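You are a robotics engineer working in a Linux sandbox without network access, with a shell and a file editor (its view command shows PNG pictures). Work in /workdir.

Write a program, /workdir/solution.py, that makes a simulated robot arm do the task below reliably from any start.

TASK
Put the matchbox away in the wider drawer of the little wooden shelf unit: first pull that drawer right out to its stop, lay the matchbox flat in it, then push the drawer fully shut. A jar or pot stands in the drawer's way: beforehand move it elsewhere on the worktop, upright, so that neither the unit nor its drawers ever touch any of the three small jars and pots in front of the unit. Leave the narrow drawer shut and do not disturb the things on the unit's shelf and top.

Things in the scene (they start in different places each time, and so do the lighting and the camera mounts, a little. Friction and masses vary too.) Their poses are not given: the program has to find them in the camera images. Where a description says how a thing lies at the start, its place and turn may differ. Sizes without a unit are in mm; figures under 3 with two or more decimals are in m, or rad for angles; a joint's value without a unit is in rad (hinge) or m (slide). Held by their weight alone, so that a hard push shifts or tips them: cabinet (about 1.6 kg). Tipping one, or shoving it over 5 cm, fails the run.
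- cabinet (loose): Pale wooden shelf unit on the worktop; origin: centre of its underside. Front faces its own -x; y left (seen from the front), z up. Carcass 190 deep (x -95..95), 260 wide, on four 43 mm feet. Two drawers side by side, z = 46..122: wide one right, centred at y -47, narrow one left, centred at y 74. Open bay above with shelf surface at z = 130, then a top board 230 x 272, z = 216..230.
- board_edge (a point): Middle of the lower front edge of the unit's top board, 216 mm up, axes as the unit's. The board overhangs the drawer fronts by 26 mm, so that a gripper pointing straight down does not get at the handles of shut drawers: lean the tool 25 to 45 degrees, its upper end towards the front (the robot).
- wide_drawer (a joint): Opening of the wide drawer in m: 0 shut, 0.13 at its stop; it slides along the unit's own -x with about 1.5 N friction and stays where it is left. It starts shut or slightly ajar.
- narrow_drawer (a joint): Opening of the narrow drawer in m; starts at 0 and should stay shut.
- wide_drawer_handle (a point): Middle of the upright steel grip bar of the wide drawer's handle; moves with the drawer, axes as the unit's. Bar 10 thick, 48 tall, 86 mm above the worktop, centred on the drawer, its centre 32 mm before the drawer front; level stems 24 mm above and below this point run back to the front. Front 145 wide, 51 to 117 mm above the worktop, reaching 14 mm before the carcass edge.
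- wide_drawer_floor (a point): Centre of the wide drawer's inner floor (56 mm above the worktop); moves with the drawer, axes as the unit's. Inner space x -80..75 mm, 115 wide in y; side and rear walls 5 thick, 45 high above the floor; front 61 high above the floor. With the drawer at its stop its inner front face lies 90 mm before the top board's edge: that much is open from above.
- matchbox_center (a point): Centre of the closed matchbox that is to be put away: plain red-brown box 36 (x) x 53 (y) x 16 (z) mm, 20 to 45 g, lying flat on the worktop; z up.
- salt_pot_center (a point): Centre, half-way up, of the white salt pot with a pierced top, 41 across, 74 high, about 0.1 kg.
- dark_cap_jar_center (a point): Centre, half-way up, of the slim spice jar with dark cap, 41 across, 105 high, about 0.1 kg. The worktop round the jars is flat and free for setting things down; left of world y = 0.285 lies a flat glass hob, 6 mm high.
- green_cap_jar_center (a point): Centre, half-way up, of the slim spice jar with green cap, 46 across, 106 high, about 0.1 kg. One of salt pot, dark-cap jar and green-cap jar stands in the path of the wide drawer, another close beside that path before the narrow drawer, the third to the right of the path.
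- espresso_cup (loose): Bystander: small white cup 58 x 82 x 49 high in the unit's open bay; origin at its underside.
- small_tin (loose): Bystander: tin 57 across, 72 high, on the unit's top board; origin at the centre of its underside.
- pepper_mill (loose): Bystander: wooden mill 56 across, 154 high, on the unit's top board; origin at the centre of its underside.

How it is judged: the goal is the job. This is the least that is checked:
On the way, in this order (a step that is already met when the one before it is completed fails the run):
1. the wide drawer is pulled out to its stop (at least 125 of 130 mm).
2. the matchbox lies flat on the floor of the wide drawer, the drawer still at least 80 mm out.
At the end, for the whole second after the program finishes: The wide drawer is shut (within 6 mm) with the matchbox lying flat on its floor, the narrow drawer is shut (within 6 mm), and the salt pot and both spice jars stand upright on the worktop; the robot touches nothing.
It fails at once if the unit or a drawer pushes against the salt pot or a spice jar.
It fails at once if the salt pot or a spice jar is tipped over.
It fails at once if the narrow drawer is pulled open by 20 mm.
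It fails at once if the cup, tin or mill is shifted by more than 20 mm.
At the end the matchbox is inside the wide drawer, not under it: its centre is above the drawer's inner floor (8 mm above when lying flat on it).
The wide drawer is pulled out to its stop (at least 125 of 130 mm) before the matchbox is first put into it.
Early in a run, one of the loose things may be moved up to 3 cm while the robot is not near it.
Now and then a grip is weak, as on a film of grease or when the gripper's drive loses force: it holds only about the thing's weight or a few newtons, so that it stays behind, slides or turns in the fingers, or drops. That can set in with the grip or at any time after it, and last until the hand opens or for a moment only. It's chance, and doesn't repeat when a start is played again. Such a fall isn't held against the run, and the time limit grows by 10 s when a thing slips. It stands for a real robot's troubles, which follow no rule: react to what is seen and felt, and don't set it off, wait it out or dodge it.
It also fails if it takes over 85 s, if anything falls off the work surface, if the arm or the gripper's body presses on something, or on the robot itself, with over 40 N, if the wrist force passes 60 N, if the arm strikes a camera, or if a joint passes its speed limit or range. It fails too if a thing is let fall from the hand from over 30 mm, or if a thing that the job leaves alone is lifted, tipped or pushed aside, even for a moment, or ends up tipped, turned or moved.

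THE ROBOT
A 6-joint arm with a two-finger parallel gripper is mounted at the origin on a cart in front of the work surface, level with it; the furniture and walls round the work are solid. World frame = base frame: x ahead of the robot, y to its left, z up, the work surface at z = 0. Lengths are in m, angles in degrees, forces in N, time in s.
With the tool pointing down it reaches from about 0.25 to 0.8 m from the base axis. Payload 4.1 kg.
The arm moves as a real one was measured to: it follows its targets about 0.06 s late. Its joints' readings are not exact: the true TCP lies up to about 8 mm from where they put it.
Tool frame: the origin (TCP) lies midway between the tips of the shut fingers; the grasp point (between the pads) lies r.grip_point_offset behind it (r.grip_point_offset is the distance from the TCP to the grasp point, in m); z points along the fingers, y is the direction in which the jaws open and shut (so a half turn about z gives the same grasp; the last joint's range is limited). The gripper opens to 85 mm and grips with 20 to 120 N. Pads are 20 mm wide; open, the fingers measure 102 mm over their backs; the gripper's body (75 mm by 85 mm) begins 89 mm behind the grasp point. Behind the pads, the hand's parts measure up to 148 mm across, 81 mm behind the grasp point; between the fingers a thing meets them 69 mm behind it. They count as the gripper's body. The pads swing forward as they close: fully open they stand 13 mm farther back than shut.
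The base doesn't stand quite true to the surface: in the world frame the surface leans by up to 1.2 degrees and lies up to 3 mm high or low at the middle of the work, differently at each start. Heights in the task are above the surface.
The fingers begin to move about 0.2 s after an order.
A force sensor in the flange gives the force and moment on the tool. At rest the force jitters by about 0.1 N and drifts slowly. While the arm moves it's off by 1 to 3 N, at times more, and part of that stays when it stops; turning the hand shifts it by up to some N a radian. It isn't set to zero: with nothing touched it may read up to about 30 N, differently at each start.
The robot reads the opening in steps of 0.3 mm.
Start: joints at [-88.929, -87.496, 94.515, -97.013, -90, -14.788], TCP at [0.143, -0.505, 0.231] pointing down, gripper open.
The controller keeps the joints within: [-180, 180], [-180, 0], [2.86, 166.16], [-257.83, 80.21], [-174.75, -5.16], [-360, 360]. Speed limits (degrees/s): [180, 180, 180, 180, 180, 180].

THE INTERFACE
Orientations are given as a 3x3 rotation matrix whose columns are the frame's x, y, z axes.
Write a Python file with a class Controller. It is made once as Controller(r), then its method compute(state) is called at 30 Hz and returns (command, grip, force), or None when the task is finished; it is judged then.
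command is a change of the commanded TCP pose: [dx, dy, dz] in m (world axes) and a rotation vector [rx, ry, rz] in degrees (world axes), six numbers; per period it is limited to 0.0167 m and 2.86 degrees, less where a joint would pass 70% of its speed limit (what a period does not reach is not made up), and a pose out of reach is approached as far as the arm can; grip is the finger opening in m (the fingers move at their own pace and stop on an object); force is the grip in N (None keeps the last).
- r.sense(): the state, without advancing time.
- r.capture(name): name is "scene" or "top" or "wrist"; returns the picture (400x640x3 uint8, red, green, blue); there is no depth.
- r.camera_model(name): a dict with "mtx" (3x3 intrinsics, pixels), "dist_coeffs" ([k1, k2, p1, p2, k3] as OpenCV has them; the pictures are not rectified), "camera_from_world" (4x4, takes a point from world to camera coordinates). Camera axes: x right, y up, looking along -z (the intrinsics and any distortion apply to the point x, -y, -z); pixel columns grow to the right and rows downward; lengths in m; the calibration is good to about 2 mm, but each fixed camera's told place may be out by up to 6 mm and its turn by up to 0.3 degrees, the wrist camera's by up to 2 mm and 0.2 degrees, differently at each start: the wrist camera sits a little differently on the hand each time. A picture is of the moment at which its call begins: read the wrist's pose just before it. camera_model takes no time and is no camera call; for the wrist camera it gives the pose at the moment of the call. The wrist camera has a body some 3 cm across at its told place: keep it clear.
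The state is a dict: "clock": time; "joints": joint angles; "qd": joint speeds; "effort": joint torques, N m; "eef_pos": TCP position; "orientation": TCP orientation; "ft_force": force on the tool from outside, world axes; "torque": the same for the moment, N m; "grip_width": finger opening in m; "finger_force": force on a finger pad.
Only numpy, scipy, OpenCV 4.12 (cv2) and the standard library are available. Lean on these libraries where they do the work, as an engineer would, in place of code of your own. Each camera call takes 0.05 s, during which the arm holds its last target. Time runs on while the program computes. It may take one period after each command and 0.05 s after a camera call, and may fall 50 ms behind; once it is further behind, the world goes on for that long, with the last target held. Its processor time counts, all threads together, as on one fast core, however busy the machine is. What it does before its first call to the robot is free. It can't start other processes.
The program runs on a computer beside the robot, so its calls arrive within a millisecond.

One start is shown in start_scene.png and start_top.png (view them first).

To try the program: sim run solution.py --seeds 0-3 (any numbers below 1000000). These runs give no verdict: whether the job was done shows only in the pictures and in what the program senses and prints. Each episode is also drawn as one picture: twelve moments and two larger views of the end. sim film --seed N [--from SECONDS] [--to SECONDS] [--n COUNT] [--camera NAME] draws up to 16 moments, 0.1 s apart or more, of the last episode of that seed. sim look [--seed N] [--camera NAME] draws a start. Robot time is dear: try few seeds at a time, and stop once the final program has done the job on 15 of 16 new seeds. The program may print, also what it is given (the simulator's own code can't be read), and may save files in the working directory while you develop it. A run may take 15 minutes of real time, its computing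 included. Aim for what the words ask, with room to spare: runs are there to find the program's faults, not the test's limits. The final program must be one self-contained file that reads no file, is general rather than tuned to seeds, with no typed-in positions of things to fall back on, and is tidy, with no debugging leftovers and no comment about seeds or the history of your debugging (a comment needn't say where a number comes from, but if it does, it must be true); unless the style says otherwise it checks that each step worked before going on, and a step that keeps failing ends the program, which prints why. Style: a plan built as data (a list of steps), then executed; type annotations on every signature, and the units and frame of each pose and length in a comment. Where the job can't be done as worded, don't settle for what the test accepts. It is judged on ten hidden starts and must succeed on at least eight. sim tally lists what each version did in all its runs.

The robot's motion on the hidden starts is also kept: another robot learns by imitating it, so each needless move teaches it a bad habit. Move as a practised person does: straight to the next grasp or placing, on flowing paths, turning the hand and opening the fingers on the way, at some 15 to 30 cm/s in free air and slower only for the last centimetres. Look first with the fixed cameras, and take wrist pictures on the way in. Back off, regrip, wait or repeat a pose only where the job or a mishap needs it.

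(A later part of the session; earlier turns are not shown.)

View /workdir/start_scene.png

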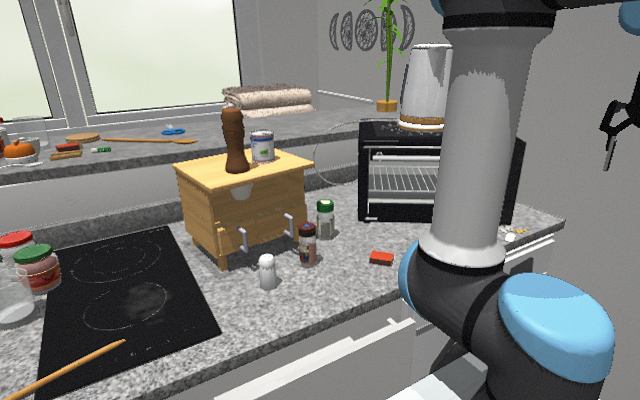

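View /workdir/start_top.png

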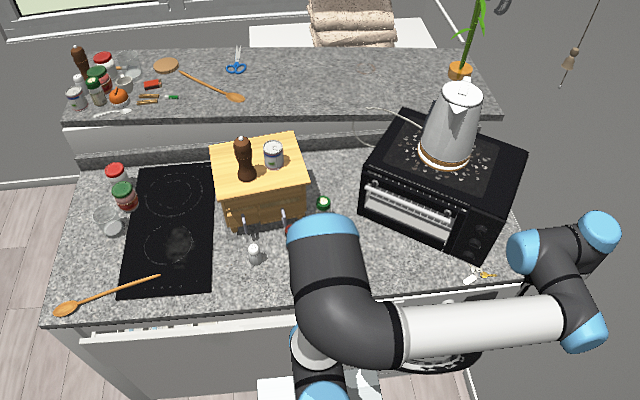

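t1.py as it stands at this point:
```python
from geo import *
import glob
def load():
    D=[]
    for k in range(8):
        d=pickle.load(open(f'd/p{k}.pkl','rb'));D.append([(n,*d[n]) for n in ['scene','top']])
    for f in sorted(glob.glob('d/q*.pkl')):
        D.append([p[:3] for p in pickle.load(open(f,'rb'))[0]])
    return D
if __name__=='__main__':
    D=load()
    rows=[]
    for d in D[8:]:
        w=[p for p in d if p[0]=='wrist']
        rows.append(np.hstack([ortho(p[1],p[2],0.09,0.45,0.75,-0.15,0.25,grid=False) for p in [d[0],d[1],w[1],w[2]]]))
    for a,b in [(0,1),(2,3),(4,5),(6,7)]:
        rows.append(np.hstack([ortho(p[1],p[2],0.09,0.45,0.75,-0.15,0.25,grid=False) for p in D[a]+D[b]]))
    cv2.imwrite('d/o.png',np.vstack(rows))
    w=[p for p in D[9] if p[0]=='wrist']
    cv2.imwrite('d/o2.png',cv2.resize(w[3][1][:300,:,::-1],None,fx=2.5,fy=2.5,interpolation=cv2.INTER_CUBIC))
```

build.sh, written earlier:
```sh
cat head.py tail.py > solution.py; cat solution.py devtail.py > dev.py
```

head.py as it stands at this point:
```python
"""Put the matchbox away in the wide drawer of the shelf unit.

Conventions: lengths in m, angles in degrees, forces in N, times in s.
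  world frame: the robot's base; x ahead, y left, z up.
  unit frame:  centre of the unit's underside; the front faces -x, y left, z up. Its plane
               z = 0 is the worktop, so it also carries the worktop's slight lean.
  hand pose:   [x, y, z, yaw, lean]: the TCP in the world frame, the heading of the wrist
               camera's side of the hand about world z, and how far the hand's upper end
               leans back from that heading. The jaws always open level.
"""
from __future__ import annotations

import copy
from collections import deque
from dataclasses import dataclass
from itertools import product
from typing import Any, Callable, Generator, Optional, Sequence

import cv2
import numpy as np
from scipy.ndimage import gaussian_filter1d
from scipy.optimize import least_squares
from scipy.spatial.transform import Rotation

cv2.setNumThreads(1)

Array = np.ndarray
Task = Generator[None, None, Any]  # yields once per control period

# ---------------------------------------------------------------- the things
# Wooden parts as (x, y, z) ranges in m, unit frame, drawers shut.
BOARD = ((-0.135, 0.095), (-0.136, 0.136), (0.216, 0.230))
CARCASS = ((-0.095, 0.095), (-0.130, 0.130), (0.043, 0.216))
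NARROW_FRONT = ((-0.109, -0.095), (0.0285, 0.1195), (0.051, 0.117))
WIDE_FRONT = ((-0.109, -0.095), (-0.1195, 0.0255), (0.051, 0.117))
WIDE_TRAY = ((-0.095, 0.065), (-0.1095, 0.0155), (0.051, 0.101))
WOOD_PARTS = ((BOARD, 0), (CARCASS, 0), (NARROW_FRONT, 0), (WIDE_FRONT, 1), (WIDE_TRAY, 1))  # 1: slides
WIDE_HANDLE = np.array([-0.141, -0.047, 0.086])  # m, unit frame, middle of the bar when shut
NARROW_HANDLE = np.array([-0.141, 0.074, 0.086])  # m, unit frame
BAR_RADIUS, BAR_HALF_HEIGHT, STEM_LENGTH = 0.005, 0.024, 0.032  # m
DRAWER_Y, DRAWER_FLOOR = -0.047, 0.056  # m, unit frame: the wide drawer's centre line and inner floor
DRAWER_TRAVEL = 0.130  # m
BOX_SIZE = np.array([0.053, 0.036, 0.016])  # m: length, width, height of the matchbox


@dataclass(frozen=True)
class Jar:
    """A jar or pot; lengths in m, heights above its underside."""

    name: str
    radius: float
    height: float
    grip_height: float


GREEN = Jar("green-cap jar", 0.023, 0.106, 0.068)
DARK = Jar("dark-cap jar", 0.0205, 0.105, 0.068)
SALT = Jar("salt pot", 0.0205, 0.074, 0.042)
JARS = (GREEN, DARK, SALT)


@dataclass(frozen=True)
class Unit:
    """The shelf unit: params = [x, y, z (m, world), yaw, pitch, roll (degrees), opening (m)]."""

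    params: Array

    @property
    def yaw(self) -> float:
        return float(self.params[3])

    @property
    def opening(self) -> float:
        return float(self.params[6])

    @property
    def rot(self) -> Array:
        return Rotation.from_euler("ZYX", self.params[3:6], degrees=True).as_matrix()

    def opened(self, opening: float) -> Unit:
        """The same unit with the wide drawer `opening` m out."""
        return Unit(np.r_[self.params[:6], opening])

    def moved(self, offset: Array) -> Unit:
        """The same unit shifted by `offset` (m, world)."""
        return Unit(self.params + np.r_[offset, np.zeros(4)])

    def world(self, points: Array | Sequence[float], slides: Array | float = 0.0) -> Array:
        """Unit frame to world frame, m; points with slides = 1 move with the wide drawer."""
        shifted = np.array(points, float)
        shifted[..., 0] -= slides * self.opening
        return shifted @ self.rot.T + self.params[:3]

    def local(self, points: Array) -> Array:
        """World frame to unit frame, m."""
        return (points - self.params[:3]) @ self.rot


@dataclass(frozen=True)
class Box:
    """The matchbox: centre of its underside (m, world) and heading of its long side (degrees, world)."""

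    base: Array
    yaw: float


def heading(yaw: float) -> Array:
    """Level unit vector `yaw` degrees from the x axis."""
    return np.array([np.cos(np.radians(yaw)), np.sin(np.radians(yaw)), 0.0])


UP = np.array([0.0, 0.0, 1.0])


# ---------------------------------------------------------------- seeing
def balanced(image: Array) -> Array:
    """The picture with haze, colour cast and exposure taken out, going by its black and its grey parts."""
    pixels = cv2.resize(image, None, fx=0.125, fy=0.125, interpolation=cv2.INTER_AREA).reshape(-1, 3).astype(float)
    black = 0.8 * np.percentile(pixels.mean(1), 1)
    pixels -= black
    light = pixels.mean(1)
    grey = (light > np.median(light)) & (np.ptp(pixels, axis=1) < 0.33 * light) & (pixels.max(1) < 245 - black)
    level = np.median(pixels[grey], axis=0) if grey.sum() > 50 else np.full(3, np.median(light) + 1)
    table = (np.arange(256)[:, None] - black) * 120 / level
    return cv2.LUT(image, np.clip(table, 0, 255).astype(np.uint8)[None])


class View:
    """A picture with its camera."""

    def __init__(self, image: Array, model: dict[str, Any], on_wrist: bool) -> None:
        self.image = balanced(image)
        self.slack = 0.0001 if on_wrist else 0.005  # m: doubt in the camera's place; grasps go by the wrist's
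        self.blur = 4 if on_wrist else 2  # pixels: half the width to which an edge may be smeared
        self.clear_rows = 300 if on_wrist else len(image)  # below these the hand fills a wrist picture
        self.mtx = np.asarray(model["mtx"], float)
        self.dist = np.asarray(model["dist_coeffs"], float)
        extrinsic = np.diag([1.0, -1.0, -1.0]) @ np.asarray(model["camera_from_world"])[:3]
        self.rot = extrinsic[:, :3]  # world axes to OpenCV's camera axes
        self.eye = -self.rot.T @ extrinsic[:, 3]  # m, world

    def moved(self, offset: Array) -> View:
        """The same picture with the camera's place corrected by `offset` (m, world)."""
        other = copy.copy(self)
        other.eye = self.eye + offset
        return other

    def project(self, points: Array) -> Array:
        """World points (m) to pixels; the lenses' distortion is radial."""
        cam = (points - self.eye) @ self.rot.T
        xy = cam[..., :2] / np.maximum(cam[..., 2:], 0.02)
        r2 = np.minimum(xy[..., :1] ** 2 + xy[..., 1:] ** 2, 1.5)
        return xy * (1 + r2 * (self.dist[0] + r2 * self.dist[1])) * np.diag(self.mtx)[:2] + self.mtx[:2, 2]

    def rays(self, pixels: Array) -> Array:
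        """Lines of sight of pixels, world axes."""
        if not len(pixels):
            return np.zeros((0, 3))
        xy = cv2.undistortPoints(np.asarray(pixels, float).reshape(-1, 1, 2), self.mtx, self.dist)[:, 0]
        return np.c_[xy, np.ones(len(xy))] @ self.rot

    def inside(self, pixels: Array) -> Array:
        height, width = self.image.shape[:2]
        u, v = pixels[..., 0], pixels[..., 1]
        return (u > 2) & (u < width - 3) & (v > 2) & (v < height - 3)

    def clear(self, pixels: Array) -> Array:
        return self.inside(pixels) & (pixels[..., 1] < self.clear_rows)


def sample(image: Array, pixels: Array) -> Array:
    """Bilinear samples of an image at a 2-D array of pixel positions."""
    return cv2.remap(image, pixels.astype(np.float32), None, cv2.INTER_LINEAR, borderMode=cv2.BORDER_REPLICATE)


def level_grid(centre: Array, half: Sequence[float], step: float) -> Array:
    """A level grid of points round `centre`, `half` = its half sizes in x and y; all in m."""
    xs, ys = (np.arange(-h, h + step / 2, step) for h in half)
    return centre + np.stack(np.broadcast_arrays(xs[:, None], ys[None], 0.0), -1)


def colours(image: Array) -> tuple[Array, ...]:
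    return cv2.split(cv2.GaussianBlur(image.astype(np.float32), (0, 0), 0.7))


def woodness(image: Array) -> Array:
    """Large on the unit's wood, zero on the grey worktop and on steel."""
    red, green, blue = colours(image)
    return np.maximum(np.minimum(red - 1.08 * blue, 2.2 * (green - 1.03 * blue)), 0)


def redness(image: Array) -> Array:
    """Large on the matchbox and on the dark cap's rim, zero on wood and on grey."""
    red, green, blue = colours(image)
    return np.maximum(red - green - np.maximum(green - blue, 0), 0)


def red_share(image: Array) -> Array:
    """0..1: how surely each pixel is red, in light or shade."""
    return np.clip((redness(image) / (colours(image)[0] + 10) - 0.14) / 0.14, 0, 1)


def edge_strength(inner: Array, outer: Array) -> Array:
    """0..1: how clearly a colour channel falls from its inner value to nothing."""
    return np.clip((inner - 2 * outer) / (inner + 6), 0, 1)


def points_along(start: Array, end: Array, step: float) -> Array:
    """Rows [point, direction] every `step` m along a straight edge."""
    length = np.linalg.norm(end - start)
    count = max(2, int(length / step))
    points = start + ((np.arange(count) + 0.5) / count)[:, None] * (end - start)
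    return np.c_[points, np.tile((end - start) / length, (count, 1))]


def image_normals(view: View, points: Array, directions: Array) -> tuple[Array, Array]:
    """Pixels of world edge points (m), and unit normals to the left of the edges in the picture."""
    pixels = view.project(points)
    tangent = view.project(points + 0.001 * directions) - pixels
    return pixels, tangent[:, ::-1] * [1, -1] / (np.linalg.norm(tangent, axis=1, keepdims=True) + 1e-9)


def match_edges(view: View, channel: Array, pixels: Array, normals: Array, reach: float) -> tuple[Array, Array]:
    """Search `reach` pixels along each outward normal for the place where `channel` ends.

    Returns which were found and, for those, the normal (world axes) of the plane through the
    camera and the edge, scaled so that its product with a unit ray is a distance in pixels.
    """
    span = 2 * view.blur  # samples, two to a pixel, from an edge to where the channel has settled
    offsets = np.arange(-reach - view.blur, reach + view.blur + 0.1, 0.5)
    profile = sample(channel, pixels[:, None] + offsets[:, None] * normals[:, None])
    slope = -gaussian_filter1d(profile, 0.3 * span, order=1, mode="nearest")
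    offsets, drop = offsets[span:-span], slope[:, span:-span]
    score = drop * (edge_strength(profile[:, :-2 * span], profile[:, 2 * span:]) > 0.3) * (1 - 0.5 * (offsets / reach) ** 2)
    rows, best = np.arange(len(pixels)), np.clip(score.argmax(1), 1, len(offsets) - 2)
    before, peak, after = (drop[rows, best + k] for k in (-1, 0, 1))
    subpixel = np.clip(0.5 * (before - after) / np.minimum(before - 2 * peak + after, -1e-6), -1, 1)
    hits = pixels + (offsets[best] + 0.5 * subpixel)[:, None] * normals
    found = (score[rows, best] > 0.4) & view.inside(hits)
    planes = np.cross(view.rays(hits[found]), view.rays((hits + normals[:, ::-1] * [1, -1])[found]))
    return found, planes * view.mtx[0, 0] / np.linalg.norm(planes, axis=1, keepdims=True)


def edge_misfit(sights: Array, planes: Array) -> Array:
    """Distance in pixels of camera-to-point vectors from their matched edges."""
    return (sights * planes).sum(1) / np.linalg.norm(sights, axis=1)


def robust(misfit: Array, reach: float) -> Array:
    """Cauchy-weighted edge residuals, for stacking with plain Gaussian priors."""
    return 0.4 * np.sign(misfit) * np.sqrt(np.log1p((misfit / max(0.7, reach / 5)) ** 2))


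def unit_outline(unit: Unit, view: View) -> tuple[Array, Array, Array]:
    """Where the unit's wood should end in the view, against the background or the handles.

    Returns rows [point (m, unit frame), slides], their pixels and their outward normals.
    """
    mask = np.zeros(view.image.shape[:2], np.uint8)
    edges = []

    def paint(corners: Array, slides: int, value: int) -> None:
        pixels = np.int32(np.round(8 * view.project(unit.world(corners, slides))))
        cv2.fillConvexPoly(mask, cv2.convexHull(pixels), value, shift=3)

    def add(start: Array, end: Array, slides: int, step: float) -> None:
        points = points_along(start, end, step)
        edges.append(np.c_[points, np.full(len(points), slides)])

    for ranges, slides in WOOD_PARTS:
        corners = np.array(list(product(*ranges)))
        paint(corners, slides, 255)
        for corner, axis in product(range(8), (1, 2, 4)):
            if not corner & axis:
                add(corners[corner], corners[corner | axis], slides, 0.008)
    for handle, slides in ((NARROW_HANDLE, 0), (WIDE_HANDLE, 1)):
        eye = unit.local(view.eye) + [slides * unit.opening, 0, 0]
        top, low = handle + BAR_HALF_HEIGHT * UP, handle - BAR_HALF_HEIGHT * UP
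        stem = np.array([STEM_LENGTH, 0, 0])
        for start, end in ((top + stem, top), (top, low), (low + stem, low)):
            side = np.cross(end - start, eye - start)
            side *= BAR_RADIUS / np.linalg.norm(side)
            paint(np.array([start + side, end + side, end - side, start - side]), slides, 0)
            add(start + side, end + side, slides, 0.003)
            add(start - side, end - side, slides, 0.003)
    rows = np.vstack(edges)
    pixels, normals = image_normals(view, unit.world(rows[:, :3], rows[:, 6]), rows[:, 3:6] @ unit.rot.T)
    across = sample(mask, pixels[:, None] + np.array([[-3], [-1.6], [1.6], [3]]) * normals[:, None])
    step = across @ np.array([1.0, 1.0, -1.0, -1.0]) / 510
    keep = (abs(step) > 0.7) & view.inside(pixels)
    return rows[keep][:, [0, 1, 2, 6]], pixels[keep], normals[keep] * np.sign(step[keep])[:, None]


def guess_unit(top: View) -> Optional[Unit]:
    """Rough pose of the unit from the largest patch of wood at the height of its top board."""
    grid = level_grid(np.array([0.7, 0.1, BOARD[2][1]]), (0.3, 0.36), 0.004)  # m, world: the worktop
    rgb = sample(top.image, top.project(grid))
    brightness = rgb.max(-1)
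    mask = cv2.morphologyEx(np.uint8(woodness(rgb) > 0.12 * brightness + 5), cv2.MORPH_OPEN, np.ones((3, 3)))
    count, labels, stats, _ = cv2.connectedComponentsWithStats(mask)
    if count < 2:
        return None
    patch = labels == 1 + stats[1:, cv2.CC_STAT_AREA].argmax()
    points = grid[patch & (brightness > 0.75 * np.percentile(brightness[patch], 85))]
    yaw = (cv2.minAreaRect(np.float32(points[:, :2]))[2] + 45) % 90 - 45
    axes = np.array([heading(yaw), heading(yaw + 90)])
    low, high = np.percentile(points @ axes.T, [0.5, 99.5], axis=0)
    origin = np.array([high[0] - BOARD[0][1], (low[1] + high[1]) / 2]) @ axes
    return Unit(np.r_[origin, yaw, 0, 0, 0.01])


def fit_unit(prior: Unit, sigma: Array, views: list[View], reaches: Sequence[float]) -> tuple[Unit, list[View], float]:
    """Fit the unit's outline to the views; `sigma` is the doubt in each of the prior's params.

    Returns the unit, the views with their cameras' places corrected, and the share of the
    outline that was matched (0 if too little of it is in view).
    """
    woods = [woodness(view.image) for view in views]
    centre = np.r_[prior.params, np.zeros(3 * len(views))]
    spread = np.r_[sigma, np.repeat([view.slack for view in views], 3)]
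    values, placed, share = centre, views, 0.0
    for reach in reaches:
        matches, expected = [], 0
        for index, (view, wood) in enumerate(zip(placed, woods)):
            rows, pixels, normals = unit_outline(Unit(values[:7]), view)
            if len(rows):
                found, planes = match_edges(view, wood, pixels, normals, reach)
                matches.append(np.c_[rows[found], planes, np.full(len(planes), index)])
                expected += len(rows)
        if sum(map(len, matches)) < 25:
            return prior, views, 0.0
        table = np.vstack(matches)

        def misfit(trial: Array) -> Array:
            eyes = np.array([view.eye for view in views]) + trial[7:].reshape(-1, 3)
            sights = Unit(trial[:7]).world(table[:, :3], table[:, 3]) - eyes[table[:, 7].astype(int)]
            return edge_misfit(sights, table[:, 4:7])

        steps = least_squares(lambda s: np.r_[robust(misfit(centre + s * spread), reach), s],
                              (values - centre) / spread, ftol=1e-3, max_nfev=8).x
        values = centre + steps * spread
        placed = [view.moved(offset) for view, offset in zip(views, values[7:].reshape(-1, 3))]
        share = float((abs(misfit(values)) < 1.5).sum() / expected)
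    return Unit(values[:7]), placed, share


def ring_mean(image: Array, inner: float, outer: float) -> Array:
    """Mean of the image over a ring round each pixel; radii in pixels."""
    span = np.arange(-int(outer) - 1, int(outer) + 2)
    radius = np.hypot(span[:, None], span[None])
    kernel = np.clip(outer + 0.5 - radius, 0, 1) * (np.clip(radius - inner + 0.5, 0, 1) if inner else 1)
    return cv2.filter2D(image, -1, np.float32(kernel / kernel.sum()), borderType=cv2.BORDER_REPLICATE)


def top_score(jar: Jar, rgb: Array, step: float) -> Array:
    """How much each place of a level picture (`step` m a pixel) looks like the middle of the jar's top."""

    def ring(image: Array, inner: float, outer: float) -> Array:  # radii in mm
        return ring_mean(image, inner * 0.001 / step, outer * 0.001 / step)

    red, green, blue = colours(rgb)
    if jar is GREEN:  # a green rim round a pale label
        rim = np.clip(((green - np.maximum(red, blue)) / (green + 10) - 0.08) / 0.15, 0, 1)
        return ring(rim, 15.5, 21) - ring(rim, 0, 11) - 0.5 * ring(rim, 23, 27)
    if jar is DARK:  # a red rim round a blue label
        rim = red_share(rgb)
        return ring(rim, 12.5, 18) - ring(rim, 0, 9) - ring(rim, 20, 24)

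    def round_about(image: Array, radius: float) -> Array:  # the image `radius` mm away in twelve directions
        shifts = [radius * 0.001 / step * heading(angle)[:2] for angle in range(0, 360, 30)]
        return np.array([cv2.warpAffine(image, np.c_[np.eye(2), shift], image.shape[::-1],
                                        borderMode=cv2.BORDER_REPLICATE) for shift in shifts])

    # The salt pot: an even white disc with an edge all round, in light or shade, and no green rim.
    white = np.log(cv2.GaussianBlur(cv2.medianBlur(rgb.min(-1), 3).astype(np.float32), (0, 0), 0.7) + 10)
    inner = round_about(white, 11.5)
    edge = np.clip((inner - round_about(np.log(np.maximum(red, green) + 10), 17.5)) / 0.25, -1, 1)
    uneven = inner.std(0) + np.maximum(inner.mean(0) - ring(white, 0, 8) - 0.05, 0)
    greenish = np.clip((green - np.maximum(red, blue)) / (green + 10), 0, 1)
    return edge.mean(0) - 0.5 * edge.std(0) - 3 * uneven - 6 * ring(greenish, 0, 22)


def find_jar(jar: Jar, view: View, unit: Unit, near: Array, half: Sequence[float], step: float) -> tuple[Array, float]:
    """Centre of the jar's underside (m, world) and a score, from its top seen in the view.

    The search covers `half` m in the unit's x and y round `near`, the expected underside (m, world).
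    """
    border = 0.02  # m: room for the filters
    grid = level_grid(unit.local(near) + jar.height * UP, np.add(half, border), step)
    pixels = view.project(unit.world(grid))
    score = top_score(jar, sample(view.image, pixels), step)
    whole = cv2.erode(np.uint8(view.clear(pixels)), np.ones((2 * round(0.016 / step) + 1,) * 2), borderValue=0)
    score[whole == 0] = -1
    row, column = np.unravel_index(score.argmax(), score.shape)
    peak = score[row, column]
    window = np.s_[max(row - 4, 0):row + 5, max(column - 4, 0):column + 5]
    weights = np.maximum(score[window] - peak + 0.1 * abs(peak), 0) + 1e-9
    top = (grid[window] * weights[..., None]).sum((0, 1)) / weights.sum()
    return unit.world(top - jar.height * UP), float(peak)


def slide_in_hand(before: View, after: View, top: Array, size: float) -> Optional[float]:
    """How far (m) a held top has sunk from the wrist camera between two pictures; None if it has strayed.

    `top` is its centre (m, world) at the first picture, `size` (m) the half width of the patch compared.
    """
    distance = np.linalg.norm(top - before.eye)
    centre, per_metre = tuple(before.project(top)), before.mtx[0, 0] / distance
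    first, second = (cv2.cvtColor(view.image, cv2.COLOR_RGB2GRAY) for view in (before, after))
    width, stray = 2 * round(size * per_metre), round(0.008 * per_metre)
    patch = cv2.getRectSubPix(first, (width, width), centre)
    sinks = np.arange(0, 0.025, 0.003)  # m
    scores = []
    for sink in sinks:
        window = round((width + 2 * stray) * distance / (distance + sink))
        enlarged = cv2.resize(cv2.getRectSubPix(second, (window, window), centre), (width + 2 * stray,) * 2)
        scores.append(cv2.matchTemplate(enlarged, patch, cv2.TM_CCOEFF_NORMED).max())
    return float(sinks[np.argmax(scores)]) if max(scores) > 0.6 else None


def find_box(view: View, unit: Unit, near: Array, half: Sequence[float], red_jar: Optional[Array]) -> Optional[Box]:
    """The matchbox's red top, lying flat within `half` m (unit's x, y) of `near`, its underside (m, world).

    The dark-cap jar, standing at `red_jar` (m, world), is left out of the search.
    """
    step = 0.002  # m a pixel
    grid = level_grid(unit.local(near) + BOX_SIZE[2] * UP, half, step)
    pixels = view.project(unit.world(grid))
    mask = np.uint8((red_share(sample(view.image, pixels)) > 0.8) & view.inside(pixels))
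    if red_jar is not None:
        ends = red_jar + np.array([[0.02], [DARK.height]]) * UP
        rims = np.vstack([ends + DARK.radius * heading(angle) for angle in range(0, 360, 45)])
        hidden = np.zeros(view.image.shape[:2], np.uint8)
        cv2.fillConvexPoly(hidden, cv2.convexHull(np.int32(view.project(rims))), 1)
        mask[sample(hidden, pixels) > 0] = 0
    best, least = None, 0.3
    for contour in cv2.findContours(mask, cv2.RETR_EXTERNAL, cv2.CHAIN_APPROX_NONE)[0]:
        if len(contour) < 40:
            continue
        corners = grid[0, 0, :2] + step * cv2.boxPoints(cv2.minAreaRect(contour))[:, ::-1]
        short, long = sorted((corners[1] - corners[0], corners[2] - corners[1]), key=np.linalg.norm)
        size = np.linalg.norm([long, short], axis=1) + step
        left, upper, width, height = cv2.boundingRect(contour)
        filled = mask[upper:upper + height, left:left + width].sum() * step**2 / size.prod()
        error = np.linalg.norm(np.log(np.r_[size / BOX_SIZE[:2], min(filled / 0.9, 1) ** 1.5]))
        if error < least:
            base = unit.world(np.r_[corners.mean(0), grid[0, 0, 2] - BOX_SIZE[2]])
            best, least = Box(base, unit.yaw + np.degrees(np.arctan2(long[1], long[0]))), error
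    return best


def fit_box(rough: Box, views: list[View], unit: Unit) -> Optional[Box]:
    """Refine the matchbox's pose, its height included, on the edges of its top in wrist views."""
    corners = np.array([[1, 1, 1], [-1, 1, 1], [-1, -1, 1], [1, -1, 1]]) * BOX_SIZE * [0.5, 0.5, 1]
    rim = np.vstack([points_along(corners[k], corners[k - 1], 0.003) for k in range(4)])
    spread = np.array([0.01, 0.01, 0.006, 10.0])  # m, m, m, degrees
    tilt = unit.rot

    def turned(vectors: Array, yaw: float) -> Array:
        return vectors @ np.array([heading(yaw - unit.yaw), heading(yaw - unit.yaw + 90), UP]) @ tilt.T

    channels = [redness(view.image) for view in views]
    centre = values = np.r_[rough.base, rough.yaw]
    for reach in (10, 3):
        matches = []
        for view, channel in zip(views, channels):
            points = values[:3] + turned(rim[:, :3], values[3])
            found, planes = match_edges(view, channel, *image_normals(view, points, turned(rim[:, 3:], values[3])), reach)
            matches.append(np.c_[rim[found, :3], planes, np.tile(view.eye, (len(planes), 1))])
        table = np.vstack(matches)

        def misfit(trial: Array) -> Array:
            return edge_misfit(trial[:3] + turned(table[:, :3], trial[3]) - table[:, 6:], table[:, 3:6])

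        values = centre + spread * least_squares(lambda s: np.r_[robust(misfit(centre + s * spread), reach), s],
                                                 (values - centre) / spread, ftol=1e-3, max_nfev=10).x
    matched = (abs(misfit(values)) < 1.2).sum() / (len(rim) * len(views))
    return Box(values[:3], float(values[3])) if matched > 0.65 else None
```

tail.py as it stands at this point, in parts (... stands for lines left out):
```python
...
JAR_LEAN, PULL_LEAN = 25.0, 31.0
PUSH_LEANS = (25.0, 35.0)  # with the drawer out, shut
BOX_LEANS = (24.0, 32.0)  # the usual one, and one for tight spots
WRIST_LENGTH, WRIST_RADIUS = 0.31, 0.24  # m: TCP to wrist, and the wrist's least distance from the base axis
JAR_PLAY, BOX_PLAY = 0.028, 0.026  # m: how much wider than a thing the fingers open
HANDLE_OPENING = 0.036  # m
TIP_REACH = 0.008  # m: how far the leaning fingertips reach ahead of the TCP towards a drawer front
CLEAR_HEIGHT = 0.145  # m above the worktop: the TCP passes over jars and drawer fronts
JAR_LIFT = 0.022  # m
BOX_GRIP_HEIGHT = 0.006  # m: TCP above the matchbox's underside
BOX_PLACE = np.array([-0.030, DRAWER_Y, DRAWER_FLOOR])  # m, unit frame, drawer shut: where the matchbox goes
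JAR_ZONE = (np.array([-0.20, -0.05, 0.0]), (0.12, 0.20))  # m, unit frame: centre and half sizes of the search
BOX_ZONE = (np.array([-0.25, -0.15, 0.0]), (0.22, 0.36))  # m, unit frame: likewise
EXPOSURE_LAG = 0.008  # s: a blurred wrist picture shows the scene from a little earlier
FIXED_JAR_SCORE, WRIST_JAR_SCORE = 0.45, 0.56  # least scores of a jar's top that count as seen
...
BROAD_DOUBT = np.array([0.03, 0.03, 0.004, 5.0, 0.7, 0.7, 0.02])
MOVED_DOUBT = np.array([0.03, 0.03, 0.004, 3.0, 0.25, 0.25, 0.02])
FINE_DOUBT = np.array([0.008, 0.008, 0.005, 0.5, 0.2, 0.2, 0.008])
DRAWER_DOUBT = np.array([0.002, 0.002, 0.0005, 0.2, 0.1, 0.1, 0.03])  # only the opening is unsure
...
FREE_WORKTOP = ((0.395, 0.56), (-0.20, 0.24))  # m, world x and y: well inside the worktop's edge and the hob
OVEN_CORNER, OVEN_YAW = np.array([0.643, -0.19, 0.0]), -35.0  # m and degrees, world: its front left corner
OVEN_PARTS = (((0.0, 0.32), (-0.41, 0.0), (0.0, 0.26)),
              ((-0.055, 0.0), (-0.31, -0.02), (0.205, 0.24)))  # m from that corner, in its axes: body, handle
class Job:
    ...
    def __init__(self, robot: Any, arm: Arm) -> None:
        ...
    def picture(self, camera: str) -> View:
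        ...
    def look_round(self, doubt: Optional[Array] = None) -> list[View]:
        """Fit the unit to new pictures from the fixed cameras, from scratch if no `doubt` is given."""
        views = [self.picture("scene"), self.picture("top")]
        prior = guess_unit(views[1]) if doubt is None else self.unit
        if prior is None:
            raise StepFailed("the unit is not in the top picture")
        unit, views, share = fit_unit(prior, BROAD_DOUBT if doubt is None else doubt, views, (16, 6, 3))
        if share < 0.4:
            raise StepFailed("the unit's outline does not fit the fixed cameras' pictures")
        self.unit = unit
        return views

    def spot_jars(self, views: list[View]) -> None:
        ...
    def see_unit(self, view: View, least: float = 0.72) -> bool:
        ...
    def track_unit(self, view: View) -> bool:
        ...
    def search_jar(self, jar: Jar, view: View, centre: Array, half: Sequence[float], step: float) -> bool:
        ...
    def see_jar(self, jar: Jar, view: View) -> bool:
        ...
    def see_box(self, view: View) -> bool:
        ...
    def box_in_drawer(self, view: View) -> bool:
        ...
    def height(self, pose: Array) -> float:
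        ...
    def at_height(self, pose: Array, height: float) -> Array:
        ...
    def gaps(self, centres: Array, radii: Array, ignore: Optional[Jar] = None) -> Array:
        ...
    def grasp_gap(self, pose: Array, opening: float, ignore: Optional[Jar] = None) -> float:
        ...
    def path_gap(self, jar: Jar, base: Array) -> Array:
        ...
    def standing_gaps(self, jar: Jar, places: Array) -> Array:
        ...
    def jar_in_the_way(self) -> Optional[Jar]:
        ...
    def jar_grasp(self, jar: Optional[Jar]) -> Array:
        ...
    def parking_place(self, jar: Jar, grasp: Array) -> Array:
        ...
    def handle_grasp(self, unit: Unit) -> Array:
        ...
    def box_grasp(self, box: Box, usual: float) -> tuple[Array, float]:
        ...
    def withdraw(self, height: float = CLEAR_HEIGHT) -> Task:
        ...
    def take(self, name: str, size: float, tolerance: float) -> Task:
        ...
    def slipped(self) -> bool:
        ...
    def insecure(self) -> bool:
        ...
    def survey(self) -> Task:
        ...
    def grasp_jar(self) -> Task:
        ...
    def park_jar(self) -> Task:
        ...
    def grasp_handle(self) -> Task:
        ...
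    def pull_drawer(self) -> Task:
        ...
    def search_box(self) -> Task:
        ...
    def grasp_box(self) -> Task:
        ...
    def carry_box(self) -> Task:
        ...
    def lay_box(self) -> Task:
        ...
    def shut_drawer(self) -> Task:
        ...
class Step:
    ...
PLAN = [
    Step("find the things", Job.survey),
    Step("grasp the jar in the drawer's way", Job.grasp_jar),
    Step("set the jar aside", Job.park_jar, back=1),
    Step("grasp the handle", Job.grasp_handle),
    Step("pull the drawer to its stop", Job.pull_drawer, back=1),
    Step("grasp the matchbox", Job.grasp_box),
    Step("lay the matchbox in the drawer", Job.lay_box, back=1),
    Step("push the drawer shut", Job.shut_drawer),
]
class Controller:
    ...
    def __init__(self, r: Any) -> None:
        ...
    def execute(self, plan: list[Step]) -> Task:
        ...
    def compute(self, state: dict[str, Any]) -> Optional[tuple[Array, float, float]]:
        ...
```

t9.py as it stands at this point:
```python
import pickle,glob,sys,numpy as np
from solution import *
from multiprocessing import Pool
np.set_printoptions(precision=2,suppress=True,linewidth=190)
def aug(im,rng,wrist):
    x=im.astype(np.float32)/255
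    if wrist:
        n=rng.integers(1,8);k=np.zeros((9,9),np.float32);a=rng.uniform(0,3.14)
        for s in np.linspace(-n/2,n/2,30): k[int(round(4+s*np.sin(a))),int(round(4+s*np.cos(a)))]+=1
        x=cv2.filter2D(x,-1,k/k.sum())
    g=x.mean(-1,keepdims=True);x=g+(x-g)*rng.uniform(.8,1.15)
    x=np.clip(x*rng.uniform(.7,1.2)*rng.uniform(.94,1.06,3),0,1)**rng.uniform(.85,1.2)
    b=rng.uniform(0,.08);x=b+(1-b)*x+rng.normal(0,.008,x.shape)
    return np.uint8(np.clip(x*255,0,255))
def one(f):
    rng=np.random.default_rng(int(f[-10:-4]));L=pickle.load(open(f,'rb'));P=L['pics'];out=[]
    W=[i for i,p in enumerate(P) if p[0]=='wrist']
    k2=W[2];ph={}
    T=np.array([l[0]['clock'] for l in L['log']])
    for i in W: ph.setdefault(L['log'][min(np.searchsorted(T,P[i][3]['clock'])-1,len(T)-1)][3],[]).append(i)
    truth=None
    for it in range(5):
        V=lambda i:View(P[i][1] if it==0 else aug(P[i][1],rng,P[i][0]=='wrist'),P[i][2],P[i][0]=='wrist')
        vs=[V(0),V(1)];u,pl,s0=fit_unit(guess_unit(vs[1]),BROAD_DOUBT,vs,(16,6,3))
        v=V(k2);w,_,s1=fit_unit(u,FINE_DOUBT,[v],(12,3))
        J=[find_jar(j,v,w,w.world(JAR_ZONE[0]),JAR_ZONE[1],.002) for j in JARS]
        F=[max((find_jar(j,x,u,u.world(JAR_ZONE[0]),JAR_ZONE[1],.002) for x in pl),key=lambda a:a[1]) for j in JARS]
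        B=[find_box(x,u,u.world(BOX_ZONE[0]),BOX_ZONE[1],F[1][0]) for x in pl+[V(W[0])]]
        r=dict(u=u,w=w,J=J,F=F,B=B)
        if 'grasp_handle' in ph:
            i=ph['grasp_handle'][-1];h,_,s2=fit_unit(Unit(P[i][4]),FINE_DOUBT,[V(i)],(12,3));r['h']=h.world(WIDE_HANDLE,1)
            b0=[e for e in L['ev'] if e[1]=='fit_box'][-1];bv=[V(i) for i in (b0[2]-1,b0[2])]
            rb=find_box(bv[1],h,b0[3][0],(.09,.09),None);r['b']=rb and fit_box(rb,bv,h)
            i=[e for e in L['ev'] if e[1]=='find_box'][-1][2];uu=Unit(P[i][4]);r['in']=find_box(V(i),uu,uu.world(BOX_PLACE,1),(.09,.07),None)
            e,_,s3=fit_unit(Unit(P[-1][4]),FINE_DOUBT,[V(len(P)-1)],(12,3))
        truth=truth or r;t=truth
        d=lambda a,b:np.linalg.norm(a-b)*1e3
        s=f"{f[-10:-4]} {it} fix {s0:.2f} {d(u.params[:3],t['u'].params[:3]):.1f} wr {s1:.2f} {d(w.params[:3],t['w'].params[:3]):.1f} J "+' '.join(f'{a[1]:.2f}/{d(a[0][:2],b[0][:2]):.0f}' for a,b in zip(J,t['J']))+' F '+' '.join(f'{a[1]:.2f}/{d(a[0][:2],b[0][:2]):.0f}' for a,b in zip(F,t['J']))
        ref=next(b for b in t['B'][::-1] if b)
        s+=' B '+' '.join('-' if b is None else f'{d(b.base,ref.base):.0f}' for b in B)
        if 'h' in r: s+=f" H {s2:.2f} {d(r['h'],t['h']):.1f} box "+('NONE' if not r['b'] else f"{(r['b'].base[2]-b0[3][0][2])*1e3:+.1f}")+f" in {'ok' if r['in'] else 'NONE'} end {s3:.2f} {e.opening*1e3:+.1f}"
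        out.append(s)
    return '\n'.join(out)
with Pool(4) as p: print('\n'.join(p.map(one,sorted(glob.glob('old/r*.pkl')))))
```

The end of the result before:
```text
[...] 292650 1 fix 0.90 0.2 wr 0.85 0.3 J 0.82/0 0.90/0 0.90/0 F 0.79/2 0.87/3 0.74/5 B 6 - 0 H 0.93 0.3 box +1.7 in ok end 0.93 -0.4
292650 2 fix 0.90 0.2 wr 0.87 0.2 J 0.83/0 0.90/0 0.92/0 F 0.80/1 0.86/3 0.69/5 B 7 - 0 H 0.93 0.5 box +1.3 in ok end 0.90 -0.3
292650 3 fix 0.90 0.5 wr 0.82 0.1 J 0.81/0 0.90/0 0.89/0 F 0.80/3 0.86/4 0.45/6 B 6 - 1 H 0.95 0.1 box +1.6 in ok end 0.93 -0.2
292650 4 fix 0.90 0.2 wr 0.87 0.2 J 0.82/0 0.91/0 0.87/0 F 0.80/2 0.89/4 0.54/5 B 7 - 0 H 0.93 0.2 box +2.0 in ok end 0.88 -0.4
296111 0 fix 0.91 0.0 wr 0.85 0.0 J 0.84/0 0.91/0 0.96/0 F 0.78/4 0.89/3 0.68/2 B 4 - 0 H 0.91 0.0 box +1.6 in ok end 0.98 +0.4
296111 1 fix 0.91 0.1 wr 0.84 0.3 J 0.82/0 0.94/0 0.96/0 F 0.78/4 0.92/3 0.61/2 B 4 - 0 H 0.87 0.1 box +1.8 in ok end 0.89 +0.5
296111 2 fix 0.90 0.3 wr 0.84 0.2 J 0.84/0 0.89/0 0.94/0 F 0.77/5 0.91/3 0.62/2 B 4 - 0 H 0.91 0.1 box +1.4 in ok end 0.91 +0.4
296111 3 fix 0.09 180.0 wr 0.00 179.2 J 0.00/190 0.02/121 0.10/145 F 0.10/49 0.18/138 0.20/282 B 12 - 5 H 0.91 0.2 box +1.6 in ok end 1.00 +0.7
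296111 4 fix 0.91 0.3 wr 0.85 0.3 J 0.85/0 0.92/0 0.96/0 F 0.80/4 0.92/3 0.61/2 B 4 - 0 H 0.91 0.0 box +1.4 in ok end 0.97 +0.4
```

```bash
cd /workdir; python3 - <<'E'
def rep(s,a,b):
    assert s.count(a)==1,(s.count(a),a); return s.replace(a,b)
h=open('head.py').read()
h=rep(h,'''    channels = [redness(view.image) for view in views]
''','''    channels = [np.maximum(red - 1.3 * green, 0) for red, green, _ in (colours(view.image) for view in views)]
''')
a=h.index("def guess_unit");b=h.index("def fit_unit")
h=h[:a]+'''def guess_unit(views: list[View]) -> Unit:
    """Rough pose of the unit: of all on the worktop, the one whose outline best parts wood from background."""
    woods = [woodness(view.image) for view in views]
    middle, half = np.array([0.72, 0.08, 0.0]), (0.15, 0.21)  # m, world: the stretch of worktop searched
    best, highest = None, -np.inf
    for yaw in range(-32, 41, 8):  # degrees
        unit = Unit(np.r_[middle, yaw, 0, 0, 0.01])
        shifts = level_grid(np.zeros(3), half, 0.015).reshape(-1, 1, 3)
        score = np.zeros(len(shifts))
        for view, wood in zip(views, woods):
            rows, _, normals = (part[::6] for part in unit_outline(unit, view))
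            pixels = view.project(unit.world(rows[:, :3], rows[:, 3]) + shifts)
            score += edge_strength(sample(wood, pixels - 5 * normals), sample(wood, pixels + 5 * normals)).mean(1)
        if score.max() > highest:
            best, highest = unit.moved(shifts[score.argmax(), 0]), score.max()
    return best


'''+h[b:]
open('head.py','w').write(h)
t=open('tail.py').read()
t=rep(t,'''        prior = guess_unit(views[1]) if doubt is None else self.unit
        if prior is None:
            raise StepFailed("the unit is not in the top picture")
        unit, views, share = fit_unit(prior, BROAD_DOUBT if doubt is None else doubt, views, (16, 6, 3))
''','''        prior, doubt = (guess_unit(views), BROAD_DOUBT) if doubt is None else (self.unit, doubt)
        unit, views, share = fit_unit(prior, doubt, views, (16, 6, 3))
''')
open('tail.py','w').write(t)
E
sh build.sh; sed -i 's/guess_unit(vs\[1\])/guess_unit(vs)/' t9.py; OMP_NUM_THREADS=1 python3 t9.py > d/t9.txt; awk '{print $4}' d/t9.txt | sort -n | head -3;  awk '{print $5}' d/t9.txt | sort -n | tail -3; grep -o "box [^ ]*" d/t9.txt | cut -d' ' -f2 | tr '\n' ' '
cat > t10.py <<'E'
import time
exec(open('t9.py').read().split('def one')[0])
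from t1 import load
rng=np.random.default_rng(5);bad=0
S=[d[:2] for d in load()]+[[p[:3] for p in pickle.load(open(f,'rb'))['pics'][:2]] for f in glob.glob('old/r*.pkl')]
for d in S:
    o=[]
    for it in range(8):
        vs=[View(p[1] if it==0 else aug(p[1],rng,0),p[2],False) for p in d];t=time.process_time();g=guess_unit(vs);t=time.process_time()-t
        u,_,s=fit_unit(g,BROAD_DOUBT,vs,(16,6,3));o.append(s)
    print(min(o).__round__(2),(g.params-u.params)[[0,1,3]]*[1e3,1e3,1],round(t,3),end=' | ')
E
OMP_NUM_THREADS=1 python3 t10.py
```

```text
0.85
0.85
0.85
0.9
0.9
1.1
-2.6 -4.2 -3.8 -3.9 -3.2 -2.4 -2.6 -3.7 -3.9 -2.7 -1.6 -2.1 -2.1 -2.1 -1.9 -1.7 -2.5 -2.9 -3.0 -2.2 -2.6 -2.9 -2.2 -4.1 -3.4 -2.4 -3.6 -3.6 -3.4 -3.4 -2.1 -3.1 -3.1 -1.9 -3.4 -3.3 -4.1 -4.6 -6.8 -4.8 -2.0 -3.2 -2.1 -3.1 NONE -2.1 -2.4 -2.8 -3.3 -2.2 -3.0 -3.2 -5.2 -4.3 -4.4 -2.2 -2.5 -3.0 -2.5 -3.2 -2.6 -4.2 -3.0 -3.4 -3.3 -2.7 -4.9 -3.3 -3.7 -4.4 -2.1 -2.9 -2.6 -2.8 -1.9 0.89 [ 0.0443 -0.1242 -0.6813] 0.147 | 0.92 [ 5.4377  3.8155 -3.1998] 0.132 | 0.91 [-8.1868  1.049   4.8918] 0.104 | 0.9 [-3.1474 -0.4523  0.9599] 0.119 | 0.89 [-8.0473  3.6606  3.1557] 0.133 | 0.9 [-4.5997  4.8293  0.9445] 0.107 | 0.91 [2.7526 5.6254 4.3782] 0.131 | 0.9 [-15.4702   9.5916  -0.5586] 0.125 | 0.91 [5.8723 6.5753 6.1021] 0.162 | 0.91 [ 3.0157 -3.6555  0.6567] 0.119 | 0.91 [-5.0333  3.7655  8.2203] 0.144 | 0.91 [2.8606 5.5008 4.3906] 0.134 | 0.9 [ 3.12   -0.9872 -0.1473] 0.121 | 0.85 [ 2.656  -0.0691  0.49  ] 0.105 | 0.91 [-7.8883  1.1535  4.9398] 0.134 | 0.9 [-2.448  -0.6452  0.9742] 0.107 | 0.9 [17.4357 -3.4758  0.6627] 0.117 | 0.93 [ 5.9021  3.8369 -3.1815] 0.157 | 0.9 [0.2717 4.2154 1.7504] 0.154 | 0.89 [-8.1069  3.7664  3.18  ] 0.126 | 0.92 [1.8697 2.1053 5.5042] 0.121 | 0.89 [-15.5514   9.6334  -0.5576] 0.132 | 0.9 [-4.837   4.8783  0.9796] 0.157 | 0.91 [-7.7121  5.631   0.4029] 0.106 | 0.9 [-3.391  -6.4753 -4.2669] 0.158 | 0.89 [-0.093  -0.0933 -0.677 ] 0.136 | 0.91 [-5.8778  3.7158  8.2438] 0.174 | 0.92 [6.0412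 6.4504 6.1087] 0.169 |
```

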